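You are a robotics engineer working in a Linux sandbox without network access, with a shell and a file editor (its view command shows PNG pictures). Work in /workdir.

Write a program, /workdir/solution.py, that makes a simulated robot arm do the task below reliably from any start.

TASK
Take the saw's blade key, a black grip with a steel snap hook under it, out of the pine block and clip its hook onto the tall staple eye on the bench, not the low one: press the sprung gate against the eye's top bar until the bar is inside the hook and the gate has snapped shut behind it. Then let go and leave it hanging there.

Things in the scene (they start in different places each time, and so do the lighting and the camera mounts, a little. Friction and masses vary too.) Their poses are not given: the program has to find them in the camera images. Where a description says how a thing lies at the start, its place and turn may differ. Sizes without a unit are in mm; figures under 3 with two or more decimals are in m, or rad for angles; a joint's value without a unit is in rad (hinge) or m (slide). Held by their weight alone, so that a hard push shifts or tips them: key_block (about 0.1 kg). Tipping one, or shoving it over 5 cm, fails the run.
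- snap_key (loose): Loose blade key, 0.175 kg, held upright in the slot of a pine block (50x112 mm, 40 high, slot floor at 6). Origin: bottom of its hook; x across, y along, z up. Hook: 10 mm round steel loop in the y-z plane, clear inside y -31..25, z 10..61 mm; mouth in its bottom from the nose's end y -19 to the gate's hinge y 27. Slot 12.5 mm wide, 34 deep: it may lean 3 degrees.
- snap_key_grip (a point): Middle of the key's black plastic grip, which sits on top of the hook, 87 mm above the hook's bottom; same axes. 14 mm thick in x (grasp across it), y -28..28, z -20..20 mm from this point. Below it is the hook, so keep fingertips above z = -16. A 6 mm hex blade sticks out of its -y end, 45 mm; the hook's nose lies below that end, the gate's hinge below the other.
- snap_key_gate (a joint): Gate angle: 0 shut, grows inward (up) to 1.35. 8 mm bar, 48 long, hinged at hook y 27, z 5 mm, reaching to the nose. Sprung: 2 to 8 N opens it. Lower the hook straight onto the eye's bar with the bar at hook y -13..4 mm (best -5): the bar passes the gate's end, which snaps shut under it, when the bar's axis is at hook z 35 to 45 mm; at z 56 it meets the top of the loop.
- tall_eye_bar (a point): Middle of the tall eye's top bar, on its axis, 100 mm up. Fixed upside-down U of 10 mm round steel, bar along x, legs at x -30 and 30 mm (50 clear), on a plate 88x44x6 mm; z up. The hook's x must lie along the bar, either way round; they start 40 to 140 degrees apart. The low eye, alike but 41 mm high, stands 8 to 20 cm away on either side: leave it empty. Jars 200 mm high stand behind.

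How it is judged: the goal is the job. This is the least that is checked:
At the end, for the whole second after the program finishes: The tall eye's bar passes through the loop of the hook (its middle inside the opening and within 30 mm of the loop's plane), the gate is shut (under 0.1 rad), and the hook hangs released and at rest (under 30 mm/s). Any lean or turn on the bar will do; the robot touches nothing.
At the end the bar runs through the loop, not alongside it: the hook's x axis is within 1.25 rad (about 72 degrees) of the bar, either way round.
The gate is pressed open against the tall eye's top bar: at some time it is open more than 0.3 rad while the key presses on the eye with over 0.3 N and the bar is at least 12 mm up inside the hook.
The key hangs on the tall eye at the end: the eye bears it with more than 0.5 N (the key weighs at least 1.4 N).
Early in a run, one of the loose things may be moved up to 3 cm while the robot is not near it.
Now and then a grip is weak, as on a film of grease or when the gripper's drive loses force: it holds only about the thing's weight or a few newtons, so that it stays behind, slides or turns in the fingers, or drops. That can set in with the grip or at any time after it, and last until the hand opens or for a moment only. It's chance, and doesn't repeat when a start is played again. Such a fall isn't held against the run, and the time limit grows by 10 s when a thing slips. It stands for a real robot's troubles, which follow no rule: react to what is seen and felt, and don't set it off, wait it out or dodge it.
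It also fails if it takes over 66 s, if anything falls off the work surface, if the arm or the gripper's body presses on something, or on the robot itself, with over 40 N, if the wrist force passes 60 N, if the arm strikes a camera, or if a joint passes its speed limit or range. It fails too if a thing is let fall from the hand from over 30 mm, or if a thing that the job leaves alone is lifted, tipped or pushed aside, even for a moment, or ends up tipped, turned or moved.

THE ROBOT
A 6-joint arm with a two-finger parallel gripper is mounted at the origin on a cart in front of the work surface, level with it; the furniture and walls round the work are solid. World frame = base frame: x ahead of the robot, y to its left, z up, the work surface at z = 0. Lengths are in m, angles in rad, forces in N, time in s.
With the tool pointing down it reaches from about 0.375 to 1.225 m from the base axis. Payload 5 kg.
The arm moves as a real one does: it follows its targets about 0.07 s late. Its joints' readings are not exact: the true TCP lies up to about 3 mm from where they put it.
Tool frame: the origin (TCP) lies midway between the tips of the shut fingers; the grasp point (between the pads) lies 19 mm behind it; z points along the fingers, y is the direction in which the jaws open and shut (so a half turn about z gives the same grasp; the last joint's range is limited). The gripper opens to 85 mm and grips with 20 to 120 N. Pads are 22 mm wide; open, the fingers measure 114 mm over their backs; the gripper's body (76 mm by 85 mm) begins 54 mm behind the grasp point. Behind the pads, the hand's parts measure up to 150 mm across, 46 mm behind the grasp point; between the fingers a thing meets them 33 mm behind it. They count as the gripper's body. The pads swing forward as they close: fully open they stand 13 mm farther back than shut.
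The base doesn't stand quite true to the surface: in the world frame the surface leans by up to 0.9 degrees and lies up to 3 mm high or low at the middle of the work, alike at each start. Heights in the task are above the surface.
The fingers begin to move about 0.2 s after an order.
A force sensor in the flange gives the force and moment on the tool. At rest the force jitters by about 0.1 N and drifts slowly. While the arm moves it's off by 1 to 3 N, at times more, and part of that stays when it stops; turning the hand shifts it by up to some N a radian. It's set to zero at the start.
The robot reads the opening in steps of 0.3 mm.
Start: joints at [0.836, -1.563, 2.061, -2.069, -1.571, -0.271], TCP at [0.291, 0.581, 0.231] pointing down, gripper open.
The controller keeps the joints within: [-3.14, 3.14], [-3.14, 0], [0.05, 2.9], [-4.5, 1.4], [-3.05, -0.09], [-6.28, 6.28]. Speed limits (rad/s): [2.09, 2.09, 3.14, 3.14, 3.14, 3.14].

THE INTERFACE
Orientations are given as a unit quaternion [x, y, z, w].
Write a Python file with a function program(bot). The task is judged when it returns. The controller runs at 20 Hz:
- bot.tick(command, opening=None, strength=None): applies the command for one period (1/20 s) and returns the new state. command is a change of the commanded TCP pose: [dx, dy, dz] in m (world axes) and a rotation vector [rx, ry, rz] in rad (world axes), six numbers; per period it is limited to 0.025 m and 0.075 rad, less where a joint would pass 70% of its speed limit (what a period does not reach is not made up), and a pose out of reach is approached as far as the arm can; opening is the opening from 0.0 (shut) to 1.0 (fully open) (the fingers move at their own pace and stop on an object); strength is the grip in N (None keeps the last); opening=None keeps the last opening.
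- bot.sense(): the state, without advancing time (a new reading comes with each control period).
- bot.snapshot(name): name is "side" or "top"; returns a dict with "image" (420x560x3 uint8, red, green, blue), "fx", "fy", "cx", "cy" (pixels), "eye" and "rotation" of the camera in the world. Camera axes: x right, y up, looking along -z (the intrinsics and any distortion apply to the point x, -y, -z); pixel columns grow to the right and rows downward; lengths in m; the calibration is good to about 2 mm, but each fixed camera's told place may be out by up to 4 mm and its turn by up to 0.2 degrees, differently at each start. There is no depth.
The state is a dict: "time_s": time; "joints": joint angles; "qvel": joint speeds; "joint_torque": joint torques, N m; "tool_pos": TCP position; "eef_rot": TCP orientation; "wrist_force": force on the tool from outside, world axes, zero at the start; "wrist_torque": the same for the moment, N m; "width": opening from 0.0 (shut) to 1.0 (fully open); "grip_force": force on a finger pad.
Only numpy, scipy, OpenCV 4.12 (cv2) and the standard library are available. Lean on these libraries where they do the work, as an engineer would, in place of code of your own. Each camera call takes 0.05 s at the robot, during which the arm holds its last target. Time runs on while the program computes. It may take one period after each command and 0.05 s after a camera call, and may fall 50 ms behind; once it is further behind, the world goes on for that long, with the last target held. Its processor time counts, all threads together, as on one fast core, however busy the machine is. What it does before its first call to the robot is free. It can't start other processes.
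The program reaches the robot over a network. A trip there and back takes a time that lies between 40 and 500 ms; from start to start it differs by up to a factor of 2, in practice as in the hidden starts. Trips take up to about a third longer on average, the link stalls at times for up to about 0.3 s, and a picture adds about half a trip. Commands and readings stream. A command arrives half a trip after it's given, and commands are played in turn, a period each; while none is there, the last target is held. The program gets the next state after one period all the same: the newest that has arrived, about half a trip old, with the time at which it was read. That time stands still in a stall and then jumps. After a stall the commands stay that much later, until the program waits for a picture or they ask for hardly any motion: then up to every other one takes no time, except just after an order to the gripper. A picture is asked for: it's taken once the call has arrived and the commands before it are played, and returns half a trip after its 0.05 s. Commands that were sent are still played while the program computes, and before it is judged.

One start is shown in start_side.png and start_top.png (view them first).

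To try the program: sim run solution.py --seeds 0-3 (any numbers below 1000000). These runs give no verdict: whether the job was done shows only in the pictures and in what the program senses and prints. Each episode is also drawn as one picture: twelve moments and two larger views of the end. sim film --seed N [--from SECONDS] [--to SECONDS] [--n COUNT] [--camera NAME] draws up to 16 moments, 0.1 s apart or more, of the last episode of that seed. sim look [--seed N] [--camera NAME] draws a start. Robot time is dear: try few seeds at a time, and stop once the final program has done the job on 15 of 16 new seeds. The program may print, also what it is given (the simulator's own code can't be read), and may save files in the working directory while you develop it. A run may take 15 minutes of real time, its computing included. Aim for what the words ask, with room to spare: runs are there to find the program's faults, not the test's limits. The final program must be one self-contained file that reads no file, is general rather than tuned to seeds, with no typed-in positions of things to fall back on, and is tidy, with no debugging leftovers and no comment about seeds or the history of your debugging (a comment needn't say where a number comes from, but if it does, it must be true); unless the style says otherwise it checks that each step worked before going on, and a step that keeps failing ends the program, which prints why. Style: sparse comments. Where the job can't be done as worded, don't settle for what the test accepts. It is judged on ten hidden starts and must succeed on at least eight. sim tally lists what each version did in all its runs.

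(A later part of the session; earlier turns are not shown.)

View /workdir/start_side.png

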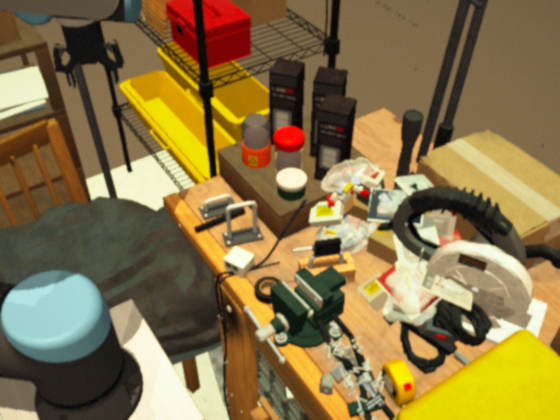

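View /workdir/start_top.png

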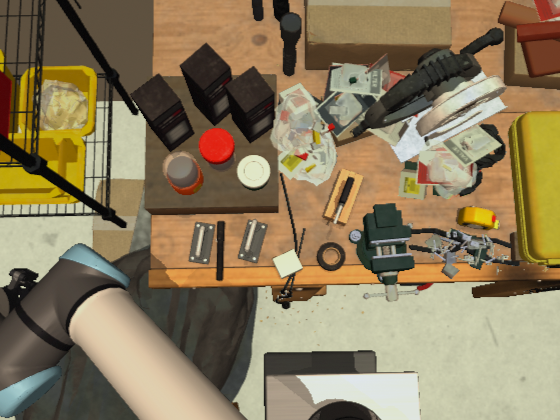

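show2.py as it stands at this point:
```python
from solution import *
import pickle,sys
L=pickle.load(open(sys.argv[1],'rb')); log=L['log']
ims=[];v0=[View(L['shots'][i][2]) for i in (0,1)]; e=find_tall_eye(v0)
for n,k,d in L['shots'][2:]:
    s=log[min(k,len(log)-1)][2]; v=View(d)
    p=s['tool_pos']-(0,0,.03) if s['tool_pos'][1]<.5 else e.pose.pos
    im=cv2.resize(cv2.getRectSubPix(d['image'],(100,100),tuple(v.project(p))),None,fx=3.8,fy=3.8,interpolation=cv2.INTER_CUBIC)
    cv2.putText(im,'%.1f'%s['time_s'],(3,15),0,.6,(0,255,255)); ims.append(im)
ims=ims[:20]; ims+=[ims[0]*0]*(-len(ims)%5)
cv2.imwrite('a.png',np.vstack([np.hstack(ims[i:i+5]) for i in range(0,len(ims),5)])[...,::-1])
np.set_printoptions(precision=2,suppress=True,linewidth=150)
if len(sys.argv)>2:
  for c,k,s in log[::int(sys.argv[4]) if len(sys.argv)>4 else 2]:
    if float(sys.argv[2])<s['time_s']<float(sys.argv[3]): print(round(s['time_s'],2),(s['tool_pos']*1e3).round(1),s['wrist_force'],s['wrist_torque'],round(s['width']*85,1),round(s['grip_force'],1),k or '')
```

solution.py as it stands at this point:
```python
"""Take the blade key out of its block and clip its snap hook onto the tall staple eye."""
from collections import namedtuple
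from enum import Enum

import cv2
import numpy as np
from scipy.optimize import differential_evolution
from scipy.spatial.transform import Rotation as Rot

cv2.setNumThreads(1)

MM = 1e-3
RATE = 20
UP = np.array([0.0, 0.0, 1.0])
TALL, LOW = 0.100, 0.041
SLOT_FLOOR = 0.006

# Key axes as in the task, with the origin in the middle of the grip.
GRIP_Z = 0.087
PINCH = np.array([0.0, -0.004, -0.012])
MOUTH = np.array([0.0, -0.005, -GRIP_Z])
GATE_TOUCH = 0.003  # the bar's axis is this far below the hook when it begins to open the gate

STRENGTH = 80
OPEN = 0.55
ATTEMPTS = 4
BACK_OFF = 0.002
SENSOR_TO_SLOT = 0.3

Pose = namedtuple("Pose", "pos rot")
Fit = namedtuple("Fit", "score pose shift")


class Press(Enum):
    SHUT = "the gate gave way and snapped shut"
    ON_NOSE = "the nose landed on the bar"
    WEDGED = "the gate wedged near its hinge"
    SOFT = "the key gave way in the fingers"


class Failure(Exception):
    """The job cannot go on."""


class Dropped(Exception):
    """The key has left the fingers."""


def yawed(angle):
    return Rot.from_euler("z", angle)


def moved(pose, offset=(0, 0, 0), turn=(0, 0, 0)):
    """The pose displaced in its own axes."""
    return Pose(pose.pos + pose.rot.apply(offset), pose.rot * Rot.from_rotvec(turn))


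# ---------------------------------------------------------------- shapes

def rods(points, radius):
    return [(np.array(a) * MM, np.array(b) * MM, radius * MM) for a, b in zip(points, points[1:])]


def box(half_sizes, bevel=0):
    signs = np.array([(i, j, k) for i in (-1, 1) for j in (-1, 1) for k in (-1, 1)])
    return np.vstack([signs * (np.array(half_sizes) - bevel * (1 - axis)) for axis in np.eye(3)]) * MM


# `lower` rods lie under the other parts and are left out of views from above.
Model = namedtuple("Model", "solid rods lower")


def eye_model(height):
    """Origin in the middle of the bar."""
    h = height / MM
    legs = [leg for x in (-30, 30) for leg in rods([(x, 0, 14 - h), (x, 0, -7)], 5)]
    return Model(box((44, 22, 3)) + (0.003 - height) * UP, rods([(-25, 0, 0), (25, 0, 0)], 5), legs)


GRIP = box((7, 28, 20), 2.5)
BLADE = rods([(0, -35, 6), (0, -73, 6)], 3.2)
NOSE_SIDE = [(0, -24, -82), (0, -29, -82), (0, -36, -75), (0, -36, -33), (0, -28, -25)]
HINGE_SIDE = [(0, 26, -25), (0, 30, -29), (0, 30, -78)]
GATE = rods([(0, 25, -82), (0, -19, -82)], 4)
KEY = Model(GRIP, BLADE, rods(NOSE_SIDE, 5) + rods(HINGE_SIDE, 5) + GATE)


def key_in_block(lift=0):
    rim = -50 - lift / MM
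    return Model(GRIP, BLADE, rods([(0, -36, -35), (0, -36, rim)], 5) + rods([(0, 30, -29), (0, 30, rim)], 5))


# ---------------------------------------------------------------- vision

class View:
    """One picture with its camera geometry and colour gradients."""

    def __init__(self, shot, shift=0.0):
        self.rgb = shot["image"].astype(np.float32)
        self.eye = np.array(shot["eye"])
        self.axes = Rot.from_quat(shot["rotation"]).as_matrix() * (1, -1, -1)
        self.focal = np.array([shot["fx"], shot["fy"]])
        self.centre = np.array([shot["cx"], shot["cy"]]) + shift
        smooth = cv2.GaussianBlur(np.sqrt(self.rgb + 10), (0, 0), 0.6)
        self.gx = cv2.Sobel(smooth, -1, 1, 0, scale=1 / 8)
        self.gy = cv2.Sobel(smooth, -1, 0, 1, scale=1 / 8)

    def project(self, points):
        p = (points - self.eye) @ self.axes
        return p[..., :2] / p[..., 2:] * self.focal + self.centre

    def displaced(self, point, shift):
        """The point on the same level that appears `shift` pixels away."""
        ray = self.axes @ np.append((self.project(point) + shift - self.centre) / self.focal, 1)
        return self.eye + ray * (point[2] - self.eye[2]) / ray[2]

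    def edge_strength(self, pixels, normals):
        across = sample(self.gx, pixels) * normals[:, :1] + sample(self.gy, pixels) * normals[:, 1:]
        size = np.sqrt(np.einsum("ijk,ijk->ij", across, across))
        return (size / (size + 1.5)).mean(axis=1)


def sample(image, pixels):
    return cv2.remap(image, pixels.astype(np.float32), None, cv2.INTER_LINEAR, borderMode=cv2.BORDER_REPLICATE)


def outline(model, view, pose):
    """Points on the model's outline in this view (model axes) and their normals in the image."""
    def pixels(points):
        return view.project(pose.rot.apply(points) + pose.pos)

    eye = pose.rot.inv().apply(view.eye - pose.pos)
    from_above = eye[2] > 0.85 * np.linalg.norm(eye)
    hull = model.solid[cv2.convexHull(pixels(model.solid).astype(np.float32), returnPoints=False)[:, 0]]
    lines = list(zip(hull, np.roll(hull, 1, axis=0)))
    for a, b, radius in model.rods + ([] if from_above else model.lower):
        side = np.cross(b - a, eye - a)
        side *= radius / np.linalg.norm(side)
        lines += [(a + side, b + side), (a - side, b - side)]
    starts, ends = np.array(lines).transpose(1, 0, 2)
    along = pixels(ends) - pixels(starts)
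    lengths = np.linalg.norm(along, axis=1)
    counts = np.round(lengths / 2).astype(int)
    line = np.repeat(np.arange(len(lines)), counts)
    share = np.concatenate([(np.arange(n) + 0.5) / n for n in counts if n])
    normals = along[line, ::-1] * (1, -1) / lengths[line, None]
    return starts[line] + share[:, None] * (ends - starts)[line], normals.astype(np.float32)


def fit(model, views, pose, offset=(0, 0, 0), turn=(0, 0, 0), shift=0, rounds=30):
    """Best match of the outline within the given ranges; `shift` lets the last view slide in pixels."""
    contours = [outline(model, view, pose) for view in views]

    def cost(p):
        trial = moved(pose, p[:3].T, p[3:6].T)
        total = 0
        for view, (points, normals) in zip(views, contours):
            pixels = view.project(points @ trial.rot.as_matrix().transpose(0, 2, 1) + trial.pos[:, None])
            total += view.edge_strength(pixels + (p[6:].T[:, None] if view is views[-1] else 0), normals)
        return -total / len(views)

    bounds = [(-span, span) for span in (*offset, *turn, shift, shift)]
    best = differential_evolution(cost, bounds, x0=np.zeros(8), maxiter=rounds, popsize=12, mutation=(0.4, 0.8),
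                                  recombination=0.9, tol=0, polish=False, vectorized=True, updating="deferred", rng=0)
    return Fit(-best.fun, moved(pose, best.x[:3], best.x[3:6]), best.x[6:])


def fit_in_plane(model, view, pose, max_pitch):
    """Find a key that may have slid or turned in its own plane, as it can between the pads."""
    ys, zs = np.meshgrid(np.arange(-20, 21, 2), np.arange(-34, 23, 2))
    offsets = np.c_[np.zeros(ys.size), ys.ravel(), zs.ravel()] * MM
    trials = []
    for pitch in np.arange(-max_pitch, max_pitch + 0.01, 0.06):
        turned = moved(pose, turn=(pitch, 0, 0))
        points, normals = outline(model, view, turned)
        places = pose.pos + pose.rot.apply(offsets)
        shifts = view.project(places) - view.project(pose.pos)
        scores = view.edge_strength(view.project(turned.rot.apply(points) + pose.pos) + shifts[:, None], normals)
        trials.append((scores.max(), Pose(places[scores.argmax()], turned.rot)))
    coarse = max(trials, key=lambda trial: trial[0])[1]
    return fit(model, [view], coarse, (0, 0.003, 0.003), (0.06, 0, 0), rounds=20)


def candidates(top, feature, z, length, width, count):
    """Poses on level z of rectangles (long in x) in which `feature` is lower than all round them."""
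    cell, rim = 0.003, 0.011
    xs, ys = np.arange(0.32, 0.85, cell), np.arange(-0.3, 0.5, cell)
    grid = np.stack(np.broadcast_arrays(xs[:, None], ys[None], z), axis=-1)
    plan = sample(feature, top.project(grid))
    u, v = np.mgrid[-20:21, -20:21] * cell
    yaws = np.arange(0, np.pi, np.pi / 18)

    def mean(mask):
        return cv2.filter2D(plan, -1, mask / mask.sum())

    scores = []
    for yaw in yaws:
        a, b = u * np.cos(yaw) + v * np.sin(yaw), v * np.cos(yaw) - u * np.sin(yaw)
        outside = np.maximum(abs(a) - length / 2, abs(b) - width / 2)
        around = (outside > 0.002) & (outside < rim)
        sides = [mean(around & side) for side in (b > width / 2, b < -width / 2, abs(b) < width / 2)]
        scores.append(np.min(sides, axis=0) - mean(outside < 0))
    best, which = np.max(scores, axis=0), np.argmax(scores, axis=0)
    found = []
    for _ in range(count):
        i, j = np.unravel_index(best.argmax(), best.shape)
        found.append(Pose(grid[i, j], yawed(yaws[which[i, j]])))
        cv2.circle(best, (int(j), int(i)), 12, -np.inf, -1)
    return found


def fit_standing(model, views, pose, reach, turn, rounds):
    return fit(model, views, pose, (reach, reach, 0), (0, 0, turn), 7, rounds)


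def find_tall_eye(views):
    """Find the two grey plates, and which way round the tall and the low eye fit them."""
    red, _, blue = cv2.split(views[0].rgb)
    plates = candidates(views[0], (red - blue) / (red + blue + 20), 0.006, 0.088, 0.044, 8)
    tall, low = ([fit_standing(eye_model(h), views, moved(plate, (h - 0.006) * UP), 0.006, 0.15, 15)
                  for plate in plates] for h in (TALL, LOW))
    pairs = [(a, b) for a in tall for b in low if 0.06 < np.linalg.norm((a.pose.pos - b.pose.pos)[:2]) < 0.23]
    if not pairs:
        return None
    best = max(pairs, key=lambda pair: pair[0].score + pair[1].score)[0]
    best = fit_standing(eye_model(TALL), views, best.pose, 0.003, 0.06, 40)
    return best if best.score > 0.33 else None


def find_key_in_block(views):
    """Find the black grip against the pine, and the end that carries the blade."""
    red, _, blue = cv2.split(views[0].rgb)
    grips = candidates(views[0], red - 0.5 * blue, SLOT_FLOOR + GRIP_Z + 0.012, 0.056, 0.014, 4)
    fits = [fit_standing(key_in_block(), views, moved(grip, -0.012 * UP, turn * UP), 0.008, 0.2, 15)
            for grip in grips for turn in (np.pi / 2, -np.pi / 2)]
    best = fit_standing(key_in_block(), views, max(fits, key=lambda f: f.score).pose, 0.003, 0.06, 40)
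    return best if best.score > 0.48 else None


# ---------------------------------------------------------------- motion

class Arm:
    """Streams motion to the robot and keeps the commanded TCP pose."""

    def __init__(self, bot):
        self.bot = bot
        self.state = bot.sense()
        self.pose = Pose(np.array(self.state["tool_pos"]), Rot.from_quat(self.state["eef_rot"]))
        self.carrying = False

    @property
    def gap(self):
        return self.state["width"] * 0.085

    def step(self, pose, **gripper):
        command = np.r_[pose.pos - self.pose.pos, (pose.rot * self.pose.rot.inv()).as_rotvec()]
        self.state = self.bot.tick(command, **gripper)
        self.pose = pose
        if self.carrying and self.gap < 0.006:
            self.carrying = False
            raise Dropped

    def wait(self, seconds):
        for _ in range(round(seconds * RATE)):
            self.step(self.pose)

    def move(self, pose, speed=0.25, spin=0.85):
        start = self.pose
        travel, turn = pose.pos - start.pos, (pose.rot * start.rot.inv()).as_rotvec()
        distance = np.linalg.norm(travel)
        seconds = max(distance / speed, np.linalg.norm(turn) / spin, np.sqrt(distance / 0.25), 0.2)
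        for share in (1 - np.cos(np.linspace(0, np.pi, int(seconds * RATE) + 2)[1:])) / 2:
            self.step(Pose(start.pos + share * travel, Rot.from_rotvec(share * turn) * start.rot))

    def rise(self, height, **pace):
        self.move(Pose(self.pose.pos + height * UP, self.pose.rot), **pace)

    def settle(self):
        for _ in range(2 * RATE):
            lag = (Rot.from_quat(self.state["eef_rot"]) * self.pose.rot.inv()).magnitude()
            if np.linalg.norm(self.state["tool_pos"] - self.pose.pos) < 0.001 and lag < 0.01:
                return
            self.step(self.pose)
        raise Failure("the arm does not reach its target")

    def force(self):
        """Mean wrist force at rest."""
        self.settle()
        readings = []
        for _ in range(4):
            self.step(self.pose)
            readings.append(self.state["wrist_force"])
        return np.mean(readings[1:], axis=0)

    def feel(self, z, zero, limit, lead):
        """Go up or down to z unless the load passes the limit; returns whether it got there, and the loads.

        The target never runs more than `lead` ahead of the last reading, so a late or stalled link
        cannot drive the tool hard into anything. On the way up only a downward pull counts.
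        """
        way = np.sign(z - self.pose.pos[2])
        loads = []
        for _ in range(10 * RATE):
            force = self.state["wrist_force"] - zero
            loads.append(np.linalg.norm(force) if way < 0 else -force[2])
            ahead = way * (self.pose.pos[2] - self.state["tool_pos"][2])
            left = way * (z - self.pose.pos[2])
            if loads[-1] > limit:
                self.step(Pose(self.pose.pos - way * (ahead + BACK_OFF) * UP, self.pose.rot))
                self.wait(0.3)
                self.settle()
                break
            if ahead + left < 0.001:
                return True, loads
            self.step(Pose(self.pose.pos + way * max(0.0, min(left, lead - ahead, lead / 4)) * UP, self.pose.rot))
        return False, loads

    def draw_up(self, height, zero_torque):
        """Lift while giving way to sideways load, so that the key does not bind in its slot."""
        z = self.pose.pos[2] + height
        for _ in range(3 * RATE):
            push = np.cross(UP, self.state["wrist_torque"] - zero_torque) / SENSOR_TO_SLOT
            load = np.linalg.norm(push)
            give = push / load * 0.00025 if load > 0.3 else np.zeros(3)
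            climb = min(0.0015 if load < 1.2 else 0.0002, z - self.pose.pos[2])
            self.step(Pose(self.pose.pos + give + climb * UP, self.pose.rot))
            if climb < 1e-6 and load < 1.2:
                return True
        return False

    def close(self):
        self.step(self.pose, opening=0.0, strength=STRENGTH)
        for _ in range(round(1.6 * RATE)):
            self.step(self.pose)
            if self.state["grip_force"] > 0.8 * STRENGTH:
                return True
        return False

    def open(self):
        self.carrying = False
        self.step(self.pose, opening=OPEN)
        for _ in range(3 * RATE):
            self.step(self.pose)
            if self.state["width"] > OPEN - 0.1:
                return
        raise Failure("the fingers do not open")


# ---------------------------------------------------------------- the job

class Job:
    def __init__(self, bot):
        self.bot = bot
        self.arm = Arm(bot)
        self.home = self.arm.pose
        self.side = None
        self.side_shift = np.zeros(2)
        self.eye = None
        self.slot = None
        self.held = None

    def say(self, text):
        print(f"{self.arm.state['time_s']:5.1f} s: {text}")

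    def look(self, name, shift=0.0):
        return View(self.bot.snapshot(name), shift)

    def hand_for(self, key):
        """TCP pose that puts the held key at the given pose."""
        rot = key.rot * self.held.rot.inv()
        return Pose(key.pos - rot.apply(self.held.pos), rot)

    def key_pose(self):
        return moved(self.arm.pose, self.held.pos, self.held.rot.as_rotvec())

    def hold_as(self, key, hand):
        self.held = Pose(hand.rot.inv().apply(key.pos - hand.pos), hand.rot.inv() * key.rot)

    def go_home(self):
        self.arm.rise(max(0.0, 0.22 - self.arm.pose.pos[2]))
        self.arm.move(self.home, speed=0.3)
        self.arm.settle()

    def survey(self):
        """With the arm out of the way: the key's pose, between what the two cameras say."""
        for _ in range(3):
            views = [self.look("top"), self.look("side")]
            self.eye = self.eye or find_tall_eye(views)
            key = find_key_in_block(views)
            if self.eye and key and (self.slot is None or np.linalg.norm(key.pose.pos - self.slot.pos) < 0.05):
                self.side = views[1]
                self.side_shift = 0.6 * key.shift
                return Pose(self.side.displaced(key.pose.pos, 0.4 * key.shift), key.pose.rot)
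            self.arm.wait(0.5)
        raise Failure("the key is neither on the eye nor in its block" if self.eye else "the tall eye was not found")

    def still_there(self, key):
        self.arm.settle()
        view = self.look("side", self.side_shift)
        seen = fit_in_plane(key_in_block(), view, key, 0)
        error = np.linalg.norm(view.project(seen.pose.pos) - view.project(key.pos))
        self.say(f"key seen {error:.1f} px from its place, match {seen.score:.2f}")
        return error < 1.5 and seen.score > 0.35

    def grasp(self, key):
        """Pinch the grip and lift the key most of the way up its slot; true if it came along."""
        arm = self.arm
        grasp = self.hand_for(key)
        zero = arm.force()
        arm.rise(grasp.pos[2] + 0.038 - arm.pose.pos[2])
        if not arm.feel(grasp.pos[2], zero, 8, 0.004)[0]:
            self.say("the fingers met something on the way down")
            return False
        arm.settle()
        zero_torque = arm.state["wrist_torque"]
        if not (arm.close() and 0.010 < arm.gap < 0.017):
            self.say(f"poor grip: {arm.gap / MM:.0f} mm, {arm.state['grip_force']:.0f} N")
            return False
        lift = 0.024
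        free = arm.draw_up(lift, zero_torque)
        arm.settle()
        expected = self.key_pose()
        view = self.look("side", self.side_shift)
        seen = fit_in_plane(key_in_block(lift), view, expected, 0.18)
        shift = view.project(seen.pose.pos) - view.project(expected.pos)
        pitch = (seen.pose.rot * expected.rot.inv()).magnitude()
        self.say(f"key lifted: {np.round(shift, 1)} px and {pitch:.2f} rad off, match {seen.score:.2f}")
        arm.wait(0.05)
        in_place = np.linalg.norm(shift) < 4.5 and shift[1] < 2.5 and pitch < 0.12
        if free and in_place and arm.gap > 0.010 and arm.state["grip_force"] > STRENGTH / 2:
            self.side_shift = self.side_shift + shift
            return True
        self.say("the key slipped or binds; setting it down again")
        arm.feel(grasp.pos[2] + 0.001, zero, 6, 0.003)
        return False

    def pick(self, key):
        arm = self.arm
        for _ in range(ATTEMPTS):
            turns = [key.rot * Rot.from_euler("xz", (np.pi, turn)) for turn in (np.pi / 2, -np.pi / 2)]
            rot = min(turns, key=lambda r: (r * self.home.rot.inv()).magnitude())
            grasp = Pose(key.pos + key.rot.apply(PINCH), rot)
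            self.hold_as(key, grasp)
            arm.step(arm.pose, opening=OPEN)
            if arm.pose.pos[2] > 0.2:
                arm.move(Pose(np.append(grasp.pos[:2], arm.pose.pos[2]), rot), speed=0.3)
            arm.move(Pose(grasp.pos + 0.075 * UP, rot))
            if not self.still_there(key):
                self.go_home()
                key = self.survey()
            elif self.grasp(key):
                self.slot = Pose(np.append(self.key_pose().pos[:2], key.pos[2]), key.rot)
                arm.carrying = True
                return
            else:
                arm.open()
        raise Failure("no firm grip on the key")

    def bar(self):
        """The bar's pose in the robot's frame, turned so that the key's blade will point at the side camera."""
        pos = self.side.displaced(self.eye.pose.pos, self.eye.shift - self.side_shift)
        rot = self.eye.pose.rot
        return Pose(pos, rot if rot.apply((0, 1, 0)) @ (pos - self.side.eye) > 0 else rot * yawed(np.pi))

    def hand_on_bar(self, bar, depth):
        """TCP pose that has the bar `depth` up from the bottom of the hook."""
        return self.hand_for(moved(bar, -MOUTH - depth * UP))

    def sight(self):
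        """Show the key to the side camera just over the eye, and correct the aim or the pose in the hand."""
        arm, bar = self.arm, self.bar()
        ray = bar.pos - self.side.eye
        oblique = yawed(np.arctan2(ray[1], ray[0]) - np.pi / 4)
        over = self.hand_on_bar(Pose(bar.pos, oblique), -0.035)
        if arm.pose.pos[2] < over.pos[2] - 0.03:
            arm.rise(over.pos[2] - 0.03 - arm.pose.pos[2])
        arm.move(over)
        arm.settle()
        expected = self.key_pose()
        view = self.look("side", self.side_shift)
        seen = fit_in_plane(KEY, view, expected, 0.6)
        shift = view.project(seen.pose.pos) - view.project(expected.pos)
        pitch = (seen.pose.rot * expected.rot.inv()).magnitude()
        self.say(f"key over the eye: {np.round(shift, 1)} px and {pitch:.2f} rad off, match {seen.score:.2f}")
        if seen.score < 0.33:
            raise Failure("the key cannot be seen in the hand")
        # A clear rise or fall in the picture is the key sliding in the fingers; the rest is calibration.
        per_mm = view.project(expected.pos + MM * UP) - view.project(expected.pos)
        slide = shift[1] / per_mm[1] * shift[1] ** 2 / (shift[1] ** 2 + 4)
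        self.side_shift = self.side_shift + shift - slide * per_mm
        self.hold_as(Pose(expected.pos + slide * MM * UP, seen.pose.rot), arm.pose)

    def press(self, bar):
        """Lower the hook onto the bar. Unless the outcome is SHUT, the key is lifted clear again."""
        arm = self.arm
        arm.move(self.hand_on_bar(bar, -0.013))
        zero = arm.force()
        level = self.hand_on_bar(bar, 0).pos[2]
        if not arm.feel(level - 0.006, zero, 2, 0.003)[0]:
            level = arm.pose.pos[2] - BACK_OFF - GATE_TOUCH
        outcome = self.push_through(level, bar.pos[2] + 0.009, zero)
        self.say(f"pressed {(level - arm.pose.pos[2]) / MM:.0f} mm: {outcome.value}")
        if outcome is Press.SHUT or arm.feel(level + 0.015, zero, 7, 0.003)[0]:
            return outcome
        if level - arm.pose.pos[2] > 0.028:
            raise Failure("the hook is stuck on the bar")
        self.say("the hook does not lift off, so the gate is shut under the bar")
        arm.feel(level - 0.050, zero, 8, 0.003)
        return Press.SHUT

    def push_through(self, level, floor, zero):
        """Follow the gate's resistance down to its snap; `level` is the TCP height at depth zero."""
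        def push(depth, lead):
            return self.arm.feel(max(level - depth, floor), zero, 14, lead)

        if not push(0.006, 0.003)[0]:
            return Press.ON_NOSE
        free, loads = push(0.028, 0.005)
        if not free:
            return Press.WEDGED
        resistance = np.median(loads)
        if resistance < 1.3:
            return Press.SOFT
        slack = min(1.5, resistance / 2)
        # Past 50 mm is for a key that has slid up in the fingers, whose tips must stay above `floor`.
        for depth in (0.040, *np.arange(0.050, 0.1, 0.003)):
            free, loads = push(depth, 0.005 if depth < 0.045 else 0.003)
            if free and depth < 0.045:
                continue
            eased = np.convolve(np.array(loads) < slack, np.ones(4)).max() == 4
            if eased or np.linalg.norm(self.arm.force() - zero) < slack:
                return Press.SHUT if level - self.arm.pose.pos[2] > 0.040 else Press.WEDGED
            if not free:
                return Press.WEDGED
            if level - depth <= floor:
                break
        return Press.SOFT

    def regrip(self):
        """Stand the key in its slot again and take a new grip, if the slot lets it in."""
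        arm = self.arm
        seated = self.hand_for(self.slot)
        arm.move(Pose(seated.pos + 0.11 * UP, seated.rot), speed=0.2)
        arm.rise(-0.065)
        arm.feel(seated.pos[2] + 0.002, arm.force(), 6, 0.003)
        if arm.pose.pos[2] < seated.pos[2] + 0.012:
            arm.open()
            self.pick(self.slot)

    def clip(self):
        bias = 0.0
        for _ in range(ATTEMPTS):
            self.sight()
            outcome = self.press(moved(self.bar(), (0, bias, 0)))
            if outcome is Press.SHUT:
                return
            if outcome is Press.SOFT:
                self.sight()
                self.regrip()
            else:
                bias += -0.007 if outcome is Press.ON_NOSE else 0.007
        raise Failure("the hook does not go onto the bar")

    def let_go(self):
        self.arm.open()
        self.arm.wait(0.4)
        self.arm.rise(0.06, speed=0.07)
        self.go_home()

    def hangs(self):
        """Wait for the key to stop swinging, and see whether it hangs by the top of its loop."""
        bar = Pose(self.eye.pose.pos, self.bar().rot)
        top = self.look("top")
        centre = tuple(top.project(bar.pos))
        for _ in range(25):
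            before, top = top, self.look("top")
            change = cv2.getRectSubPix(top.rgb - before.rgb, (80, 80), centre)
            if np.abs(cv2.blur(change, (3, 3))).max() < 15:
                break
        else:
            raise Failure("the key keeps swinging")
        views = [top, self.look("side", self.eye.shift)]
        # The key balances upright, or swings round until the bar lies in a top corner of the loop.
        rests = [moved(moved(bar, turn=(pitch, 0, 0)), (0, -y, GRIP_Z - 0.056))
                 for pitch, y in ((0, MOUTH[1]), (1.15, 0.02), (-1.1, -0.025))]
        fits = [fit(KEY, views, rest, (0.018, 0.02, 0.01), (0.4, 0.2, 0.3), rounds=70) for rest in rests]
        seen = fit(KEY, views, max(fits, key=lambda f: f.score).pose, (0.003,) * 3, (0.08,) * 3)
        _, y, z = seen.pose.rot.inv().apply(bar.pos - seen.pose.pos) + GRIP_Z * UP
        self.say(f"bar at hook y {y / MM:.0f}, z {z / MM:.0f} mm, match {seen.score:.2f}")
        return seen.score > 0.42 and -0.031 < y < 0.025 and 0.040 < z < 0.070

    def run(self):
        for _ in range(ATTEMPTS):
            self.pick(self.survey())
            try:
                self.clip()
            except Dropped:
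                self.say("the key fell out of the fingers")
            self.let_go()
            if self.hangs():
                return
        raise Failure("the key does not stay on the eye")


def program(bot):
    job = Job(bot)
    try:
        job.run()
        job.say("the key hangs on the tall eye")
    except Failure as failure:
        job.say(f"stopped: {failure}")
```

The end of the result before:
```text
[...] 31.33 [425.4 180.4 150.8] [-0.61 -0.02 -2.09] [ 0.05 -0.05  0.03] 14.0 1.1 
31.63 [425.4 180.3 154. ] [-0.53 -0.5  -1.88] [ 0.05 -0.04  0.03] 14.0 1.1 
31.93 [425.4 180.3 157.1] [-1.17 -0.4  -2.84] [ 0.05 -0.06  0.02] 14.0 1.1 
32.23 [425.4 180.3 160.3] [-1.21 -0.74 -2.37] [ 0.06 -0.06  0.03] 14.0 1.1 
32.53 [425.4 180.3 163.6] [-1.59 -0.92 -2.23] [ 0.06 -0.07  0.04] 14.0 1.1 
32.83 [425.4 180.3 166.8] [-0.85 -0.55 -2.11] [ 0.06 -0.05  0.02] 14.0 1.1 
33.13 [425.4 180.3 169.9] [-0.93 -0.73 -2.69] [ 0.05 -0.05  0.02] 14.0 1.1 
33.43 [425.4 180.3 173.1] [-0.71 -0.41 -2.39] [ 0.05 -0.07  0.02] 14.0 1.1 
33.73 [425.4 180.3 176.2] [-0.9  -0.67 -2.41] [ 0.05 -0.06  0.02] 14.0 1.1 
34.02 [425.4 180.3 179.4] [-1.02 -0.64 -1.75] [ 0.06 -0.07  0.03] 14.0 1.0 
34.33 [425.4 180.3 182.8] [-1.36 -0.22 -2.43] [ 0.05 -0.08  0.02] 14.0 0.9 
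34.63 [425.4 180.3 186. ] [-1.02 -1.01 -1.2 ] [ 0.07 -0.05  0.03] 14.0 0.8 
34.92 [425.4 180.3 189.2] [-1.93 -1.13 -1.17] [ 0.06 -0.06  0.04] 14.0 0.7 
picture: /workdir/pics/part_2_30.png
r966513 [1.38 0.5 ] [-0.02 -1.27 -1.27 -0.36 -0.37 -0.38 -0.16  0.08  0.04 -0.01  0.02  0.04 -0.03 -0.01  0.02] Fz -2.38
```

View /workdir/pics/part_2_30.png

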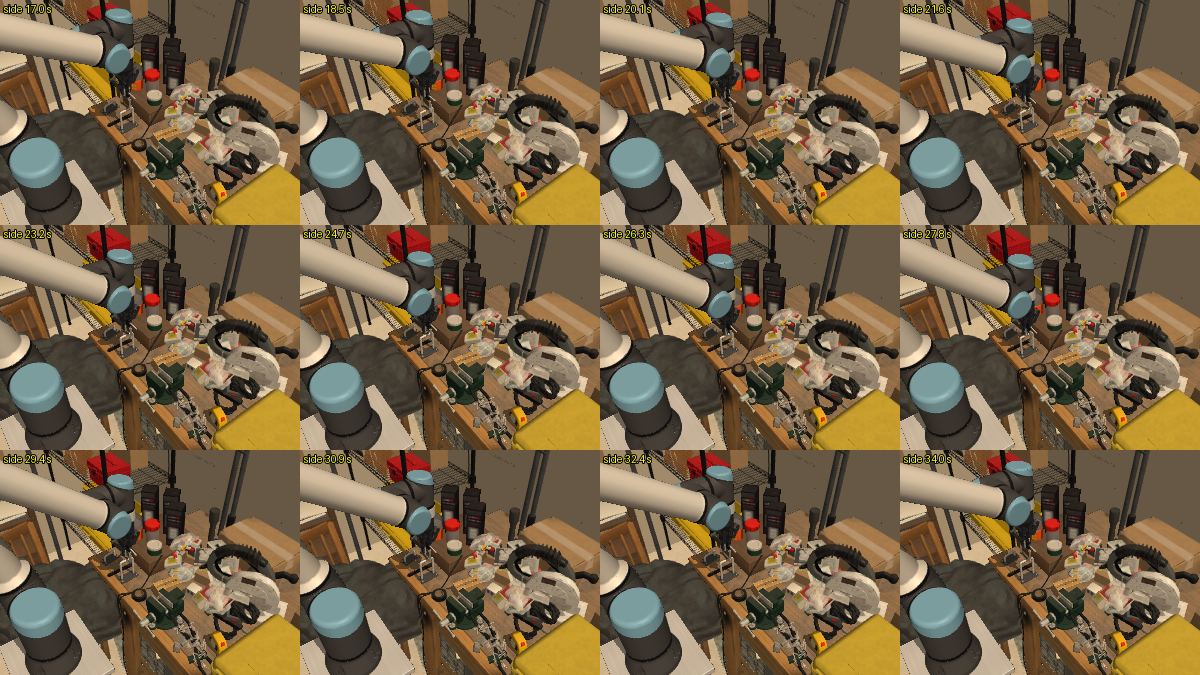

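```bash
cd /workdir; python3 - <<'E'
s=open('solution.py').read()
def rep(a,b):
    global s
    assert s.count(a)==1,a
    s=s.replace(a,b)
def between(a,b,new):
    global s
    i=s.index(a); j=s.index(b,i); s=s[:i]+new+s[j:]
between("    def feel(","    def draw_up(",'''    def feel(self, travel, zero, limit, lead):
        """Move by `travel` unless the load passes the limit; returns whether it got there, and the loads.

        The target never runs more than `lead` ahead of the last reading, so a late or stalled link
        cannot drive the tool hard into anything. On the way up only a downward pull counts.
        """
        goal = self.pose.pos + travel
        way = travel / max(np.linalg.norm(travel), 1e-6)
        loads = []
        for _ in range(12 * RATE):
            force = self.state["wrist_force"] - zero
            loads.append(-force[2] if way[2] > 0.5 else np.linalg.norm(force))
            ahead = way @ (self.pose.pos - self.state["tool_pos"])
            left = way @ (goal - self.pose.pos)
            if loads[-1] > limit:
                self.step(Pose(self.pose.pos - way * (ahead + BACK_OFF), self.pose.rot))
                self.wait(0.3)
                self.settle()
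                break
            if ahead + left < 0.001:
                return True, loads
            self.step(Pose(self.pose.pos + way * max(0.0, min(left, lead - ahead, lead / 4)), self.pose.rot))
        return False, loads

    def feel_to(self, z, zero, limit, lead=0.003):
        return self.feel((z - self.pose.pos[2]) * UP, zero, limit, lead)

''')
between("    def press(","    def regrip(",'''    def press(self, bar):
        """Lower the hook onto the bar. Unless the outcome is SHUT, the key is lifted clear again."""
        arm = self.arm
        arm.move(self.hand_on_bar(bar, -0.013))
        zero = arm.force()
        level = self.hand_on_bar(bar, 0).pos[2]
        if not arm.feel_to(level - 0.006, zero, 2)[0]:
            level = arm.pose.pos[2] - BACK_OFF - GATE_TOUCH
        outcome = self.push_through(bar, level, zero)
        lowest = arm.pose.pos[2]
        self.say(f"pressed {(level - lowest) / MM:.0f} mm: {outcome.value}")
        if outcome is Press.SHUT or arm.feel_to(level + 0.015, zero, 7)[0]:
            return outcome
        self.say("the hook does not lift off, so the gate is shut under the bar")
        arm.feel_to(min(lowest, level - 0.050), zero, 8)
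        return Press.SHUT

    def push_through(self, bar, level, zero):
        """Follow the gate's resistance down to its snap; `level` is the TCP height at depth zero."""
        arm = self.arm
        if not arm.feel_to(level - 0.006, zero, PRESS_LIMIT)[0]:
            return Press.ON_NOSE
        free, loads = arm.feel_to(level - 0.028, zero, PRESS_LIMIT, 0.005)
        if not free:
            return Press.WEDGED
        if np.median(loads) < 1.3:
            return Press.SOFT
        slack = min(1.5, np.median(loads) / 2)

        def snapped(recent):
            eased = np.convolve(np.array(recent) < slack, np.ones(4)).max() == 4
            return eased or np.linalg.norm(arm.force() - zero) < slack

        # Past 50 mm is for a key that has slid up in the fingers, whose tips must stay above the bar.
        floor = bar.pos[2] + 0.009
        free, _ = arm.feel_to(max(level - 0.040, floor), zero, PRESS_LIMIT, 0.005)
        z = level - 0.050
        while free and arm.pose.pos[2] > floor + 0.001:
            free, loads = arm.feel_to(max(z, floor), zero, PRESS_LIMIT)
            if snapped(loads) and level - arm.pose.pos[2] > 0.040:
                return Press.SHUT
            z -= 0.003
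        # No room to go deeper: the bar also clears the gate's end if it is brought over the nose.
        start = arm.pose.pos
        shut = snapped(arm.feel(bar.rot.apply((0, 0.020, 0)), zero, PRESS_LIMIT, 0.003)[1])
        arm.feel(start - arm.pose.pos, zero, PRESS_LIMIT, 0.003)
        if shut and snapped([np.inf]):
            return Press.SHUT
        return Press.SOFT if free else Press.WEDGED

''')
rep('''        shut = snapped(arm.feel(bar.rot.apply((0, 0.020, 0)), zero, PRESS_LIMIT, 0.003)[1])
        arm.feel(start - arm.pose.pos, zero, PRESS_LIMIT, 0.003)
        if shut and snapped([np.inf]):
''','''        arm.feel(bar.rot.apply((0, 0.020, 0)), zero, PRESS_LIMIT, 0.003)
        arm.feel(start - arm.pose.pos, zero, PRESS_LIMIT, 0.003)
        if np.linalg.norm(arm.force() - zero) < slack:
''')
rep('''
        def snapped(recent):
            eased = np.convolve(np.array(recent) < slack, np.ones(4)).max() == 4
            return eased or np.linalg.norm(arm.force() - zero) < slack

''','')
rep('''            if snapped(loads) and level - arm.pose.pos[2] > 0.040:
''','''            eased = np.convolve(np.array(loads) < slack, np.ones(4)).max() == 4
            if (eased or np.linalg.norm(arm.force() - zero) < slack) and level - arm.pose.pos[2] > 0.040:
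''')
rep("arm.feel(seated.pos[2] + 0.002, arm.force(), 6, 0.003)","arm.feel_to(seated.pos[2] + 0.002, arm.force(), 6)")
rep("arm.feel(grasp.pos[2] + 0.001, zero, 6, 0.003)","arm.feel_to(grasp.pos[2] + 0.001, zero, 6)")
rep("arm.feel(grasp.pos[2], zero, 8, 0.004)","arm.feel_to(grasp.pos[2], zero, 8, 0.004)")
rep("BACK_OFF = 0.002\n","PRESS_LIMIT = 14\nBACK_OFF = 0.002\n")
open('solution.py','w').write(s)
E
(cat solution.py f_c.py; echo WEAK=1.35; cat rec_tail.py) > dev_c.py; (cat solution.py f_c.py; echo WEAK=1.7; cat rec_tail.py) > dev_d.py; sim run dev_c.py --seeds 30 & sim run dev_d.py --seeds 33; wait; sim tally | tail -3
```

```text
seed 33: ran (23.29 s, 0.9 s of it while the program computed)
  peaks (forces smoothed over 0.04 s; joint_speed as a share of its limit): {'wrist_N': 10.87, 'joint_speed': 0.49}
  printed:
      4.5 s: key seen 0.1 px from its place, match 0.53
      8.1 s: the fingers met something on the way down
      9.0 s: key seen 0.2 px from its place, match 0.53
     12.6 s: the fingers met something on the way down
     13.7 s: key seen 0.1 px from its place, match 0.53
     17.2 s: the fingers met something on the way down
     18.1 s: key seen 0.1 px from its place, match 0.53
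     21.7 s: the fingers met something on the way down
     21.8 s: stopped: no firm grip on the key
    logs/r106368.pkl
seed 33 drawn, picture: /workdir/pics/film_47_33.png
1 run
seed 30: ran (57.53 s, 1.3 s of it while the program computed)
  peaks (forces smoothed over 0.04 s; joint_speed as a share of its limit): {'wrist_N': 4.33, 'joint_speed': 0.48}
  printed:
      3.9 s: key seen 0.1 px from its place, match 0.57
      9.1 s: key lifted: [-0.5 -0.3] px and 0.03 rad off, match 0.51
     12.5 s: key over the eye: [-3.4  0.3] px and 0.01 rad off, match 0.52
    68.4 | 47.8 | 28.8 | 9.7 | 3.7 | 2.1 | 1.6 | 1.4 | 1.1 | 
     31.4 s: pressed 67 mm: the key gave way in the fingers
     40.1 s: key over the eye: [-7.1 -2.5] px and 0.01 rad off, match 0.38
     49.4 s: key seen 7.1 px from its place, match 0.28
     56.1 s: stopped: the key is neither on the eye nor in its block
    logs/r803600bbbb.pkl
seed 30 drawn, picture: /workdir/pics/film_46_30.png
1 run
version 18, dev_d.py: 1 runs, on seeds 33; peak wrist force 11 N, highest fall 0 mm, largest shift of a thing to be left alone 0 mm
version 19, dev_c.py: 1 runs, on seeds 30; peak wrist force 4 N, highest fall 0 mm, largest shift of a thing to be left alone 1 mm
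The program as it stands hasn't run.
```

```bash
cd /workdir; python3 show2.py logs/r803600bbbb.pkl 27 41 6 | cut -c1-90; cp a.png b.png; python3 show2.py logs/r106368.pkl 4.5 8.3 2 | cut -c1-90; sim film --seed 33 --from 7 --to 8 --n 2 --camera side
```

View /workdir/pics/film_47_33.png

View /workdir/b.png

```text
27.09 [425.7 180.1 110.3] [-1.29 -0.26  4.27] [0.2  0.   0.04] 14.0 0.8 
27.39 [425.7 180.  109.2] [-0.92 -0.01  3.55] [ 0.29 -0.06  0.03] 14.0 0.8 
27.68 [425.6 182.  109.2] [-1.3  -0.74  3.46] [ 0.16 -0.03  0.04] 14.0 0.8 
27.98 [425.5 185.3 109.2] [-1.55 -1.31  2.7 ] [ 0.08 -0.02  0.05] 14.0 0.8 
28.29 [425.4 188.8 109.1] [-0.9  -0.28  2.33] [ 0.15 -0.03  0.03] 14.0 0.7 
28.58 [425.1 192.  108.9] [-0.91 -1.12 -2.3 ] [ 0.08 -0.06  0.05] 14.0 1.1 
28.87 [425.  195.1 108.9] [-0.97 -1.76 -1.43] [-0.03 -0.02  0.07] 14.0 1.2 
29.19 [424.9 198.6 108.9] [-1.15 -1.41 -1.68] [-0.03 -0.04  0.05] 14.0 1.1 
29.49 [424.9 199.4 108.9] [-2.17  0.44  0.01] [0.41 0.1  0.03] 14.0 1.4 
29.79 [425. 196. 109.] [-2.43  1.19  1.16] [0.53 0.24 0.01] 14.0 1.5 
30.09 [425.1 192.7 109. ] [-2.15  1.24  0.48] [0.51 0.2  0.03] 14.0 1.5 
30.39 [425.2 189.4 109. ] [-2.11  1.27  0.85] [0.46 0.19 0.01] 14.0 1.5 
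30.68 [425.2 186.2 109. ] [-0.84  0.26 -0.42] [ 0.27 -0.01  0.02] 14.0 1.3 
30.98 [425.2 182.9 108.9] [-1.15  0.33 -1.9 ] [ 0.11 -0.03  0.  ] 14.0 1.1 
31.29 [425.3 180.  108.9] [-0.8  -0.09 -1.7 ] [ 0.07 -0.01  0.01] 14.0 1.1 
31.59 [425.3 180.  108.9] [-0.53 -0.1  -1.76] [ 0.08 -0.02  0.02] 14.0 1.1 
31.89 [425.3 180.  112.2] [-1.36 -0.29 -2.55] [ 0.06 -0.06  0.02] 14.0 1.1 
32.18 [425.3 180.  115.4] [-0.9  -0.74 -2.61] [ 0.08 -0.05  0.04] 14.0 1.1 
32.49 [425.3 180.  118.8] [-1.64 -1.05 -2.02] [ 0.07 -0.05  0.04] 14.0 1.0 
32.77 [425.3 180.  121.9] [-1.38 -0.59 -1.54] [ 0.07 -0.04  0.03] 14.0 0.9 
33.08 [425.3 180.  125.1] [-1.   -0.5  -1.54] [ 0.06 -0.01  0.02] 14.0 0.8 
33.39 [425.3 180.  128.4] [-1.06 -0.62 -2.18] [ 0.05 -0.05  0.03] 14.0 0.7 
33.69 [425.3 180.  131.8] [-0.6  -0.66 -1.83] [ 0.05 -0.02  0.03] 14.0 0.6 
33.99 [425.4 180.  135. ] [-1.28 -0.57 -1.22] [ 0.04 -0.02  0.04] 14.0 0.6 
34.27 [425.4 180.  138. ] [-1.45 -0.26 -1.61] [ 0.06 -0.03  0.02] 14.0 0.5 
34.59 [425.4 180.  141.5] [-0.83 -0.8  -1.33] [ 0.04 -0.05  0.03] 14.0 0.5 
34.88 [425.4 180.  144.6] [-1.59 -0.86 -0.89] [ 0.03 -0.03  0.04] 14.0 0.4 
35.19 [425.4 180.  148. ] [-1.3  -0.88 -1.05] [ 0.04 -0.03  0.03] 14.0 0.4 
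35.49 [425.4 180.  151.3] [-1.42 -0.8  -0.63] [ 0.03 -0.02  0.03] 14.0 0.3 
35.79 [425.4 180.  154.6] [-1.2  -0.8  -0.56] [ 0.03 -0.03  0.04] 14.0 0.0 
36.08 [425.4 180.  157.9] [-1.32 -1.02 -0.54] [ 0.04 -0.02  0.05] 14.0 0.0 
36.38 [425.4 180.  161.1] [-1.13 -0.65 -0.12] [ 0.03 -0.02  0.03] 14.0 0.0 
36.68 [425.4 180.  164.5] [-1.52 -1.22 -0.39] [ 0.03 -0.03  0.02] 14.0 0.0 
36.98 [425.4 180.  167.7] [-1.33 -0.8  -0.38] [ 0.02 -0.02  0.03] 14.0 0.0 
37.23 [425.4 180.  170.6] [-0.91 -0.85 -0.97] [ 0.02 -0.04  0.03] 14.0 0.0 
37.58 [425.4 180.  173.4] [-0.8  -0.73 -0.1 ] [ 0.03 -0.02  0.03] 14.0 0.0 
37.88 [425.4 180.  176.3] [-1.03 -0.81  0.12] [ 0.04 -0.    0.05] 14.0 0.0 
38.18 [425.5 180.  179.2] [-0.83 -1.1  -0.03] [ 0.03 -0.02  0.03] 14.0 0.0 
38.48 [425.4 180.  182.2] [-0.72 -0.82 -0.23] [ 0.02 -0.02  0.03] 14.0 0.0 
38.78 [425.5 180.  185.1] [-1.16 -1.11 -0.43] [ 0.01 -0.04  0.03] 14.0 0.0 
39.08 [425.4 180.  187.9] [-0.99 -0.94 -0.47] [ 0.02 -0.03  0.04] 14.0 0.0 
39.23 [425.4 180.  189.1] [-1.14 -0.58 -0.09] [ 0.03 -0.03  0.04] 14.0 0.0 
39.69 [425.4 180.  190.6] [-1.03 -0.77 -0.5 ] [ 0.03 -0.04  0.03] 14.0 0.0 
39.97 [425.2 180.  205. ] [-1.06 -2.1  -0.21] [ 0.04 -0.05  0.05] 14.0 0.0 
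40.55 [425.2 179.9 210.1] [-1.37 -1.75 -0.49] [ 0.05 -0.02  0.05] 14.0 0.0 
40.86 [428.1 174.4 209.2] [-1.45 -0.36 -0.57] [ 0.07 -0.01  0.01] 14.0 0.0 
4.88 [508.  -37.  156.1] [ 2.24 -0.2   0.14] [-0.02  0.01  0.02] 46.7 0.0 
4.99 [508. -37. 156.] [ 2.29 -0.37  0.21] [-0.01 -0.02  0.02] 46.7 0.0 
5.09 [508.  -37.  156.1] [ 2.23 -0.35  0.18] [-0.02 -0.01  0.03] 46.7 0.0 
5.19 [508. -37. 156.] [2.02 0.01 0.54] [0.   0.01 0.03] 46.7 0.0 
5.29 [508.2 -37.1 153.3] [2.05 0.26 1.11] [ 0.   -0.    0.01] 46.7 0.0 
5.38 [508.3 -37.1 144.1] [1.48 0.03 0.49] [-0.01 -0.01  0.02] 46.7 0.0 
5.49 [508.1 -37.  129.4] [ 2.9  -0.41 -0.48] [-0.01 -0.02  0.02] 46.7 0.0 
5.58 [507.8 -36.9 120.8] [ 2.53 -0.26 -0.97] [-0.01  0.01  0.03] 46.7 0.0 
5.67 [507.8 -36.9 118.8] [ 2.36 -0.57 -0.29] [-0.01 -0.    0.01] 46.7 0.0 
5.78 [508.  -37.  118.9] [ 2.22 -0.76  0.18] [-0.01  0.01  0.02] 46.7 0.0 
5.88 [508.1 -37.  118.2] [ 2.   -0.59  0.11] [-0.01 -0.01  0.03] 46.7 0.0 
5.98 [508. -37. 116.] [ 2.46 -0.2   0.41] [-0.02 -0.    0.04] 46.7 0.0 
6.09 [508.  -37.  114.9] [ 2.25 -0.31 -0.15] [-0.01  0.    0.02] 46.7 0.0 
6.19 [508.1 -37.  113.9] [ 2.18 -0.47 -0.23] [-0.01 -0.02  0.01] 46.7 0.0 
6.29 [508. -37. 112.] [ 1.76 -0.02  0.16] [-0.01 -0.01  0.02] 46.7 0.0 
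6.38 [508.  -37.  110.9] [ 1.9  -0.57  0.09] [-0.   -0.    0.02] 46.7 0.0 
6.47 [508.  -37.  110.1] [ 2.09 -0.3   0.55] [-0.   -0.01  0.01] 46.7 0.0 
6.6 [508.  -37.  107.9] [ 2.41 -0.17  0.28] [0.01 0.01 0.02] 46.7 0.0 
6.63 [508.  -37.  107.4] [ 2.52 -0.12 -0.42] [ 0.   -0.    0.02] 46.7 0.0 
6.79 [508.  -37.  105.9] [ 2.62 -0.49  0.18] [-0.02 -0.02  0.02] 46.7 0.0 
6.87 [508.  -37.  105.2] [ 2.6   0.16 -0.22] [ 0.01 -0.    0.02] 46.7 0.0 
6.97 [508.  -37.  104.2] [ 2.77 -0.25 -0.71] [-0.01 -0.    0.01] 46.7 0.0 
7.09 [508.1 -37.  102.9] [ 2.32 -0.65 -0.25] [-0.01 -0.03  0.02] 46.7 0.0 
7.19 [508.  -37.  101.3] [ 2.13 -0.48 -0.04] [-0.01  0.    0.01] 46.7 0.0 
7.28 [508.  -37.  100.6] [ 2.3  -0.61 -0.06] [-0.02 -0.01 -0.  ] 46.7 0.0 
7.39 [508.  -37.   99.2] [ 1.94 -0.34  0.4 ] [ 0.05 -0.01  0.02] 46.7 0.2 
7.48 [508.1 -37.   97.9] [2.44 0.78 1.71] [ 0.25 -0.09  0.01] 46.7 1.0 
7.57 [508.2 -37.   97.2] [2.71 1.53 3.58] [ 0.43 -0.07 -0.  ] 46.7 1.6 
7.7 [508.3 -36.9  95.6] [4.43 4.37 3.8 ] [ 1.18 -0.5  -0.01] 46.7 2.6 
7.78 [508.4 -36.9  94.7] [4.92 5.89 5.25] [ 1.45 -0.56 -0.01] 46.7 3.2 
7.88 [508.5 -36.8  93.7] [5.59 6.36 5.72] [ 1.69 -0.68 -0.02] 46.7 3.8 
7.99 [508.6 -36.8  92.6] [5.83 6.98 6.31] [ 1.88 -0.81 -0.  ] 46.7 4.3 
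8.09 [508.  -36.5  94.4] [ 4.    5.81 -4.16] [ 1.91 -0.6  -0.03] 46.7 3.2 
8.18 [508.  -36.7  96.5] [ 3.32  3.21 -2.66] [ 1.07 -0.34 -0.01] 46.7 1.8 {'opening': 0.55
8.29 [507.9 -36.7  96.6] [ 3.85  3.   -2.99] [ 1.04 -0.47  0.  ] 46.7 1.8 {'opening': 0.55
picture: /workdir/pics/part_3_33.png
```

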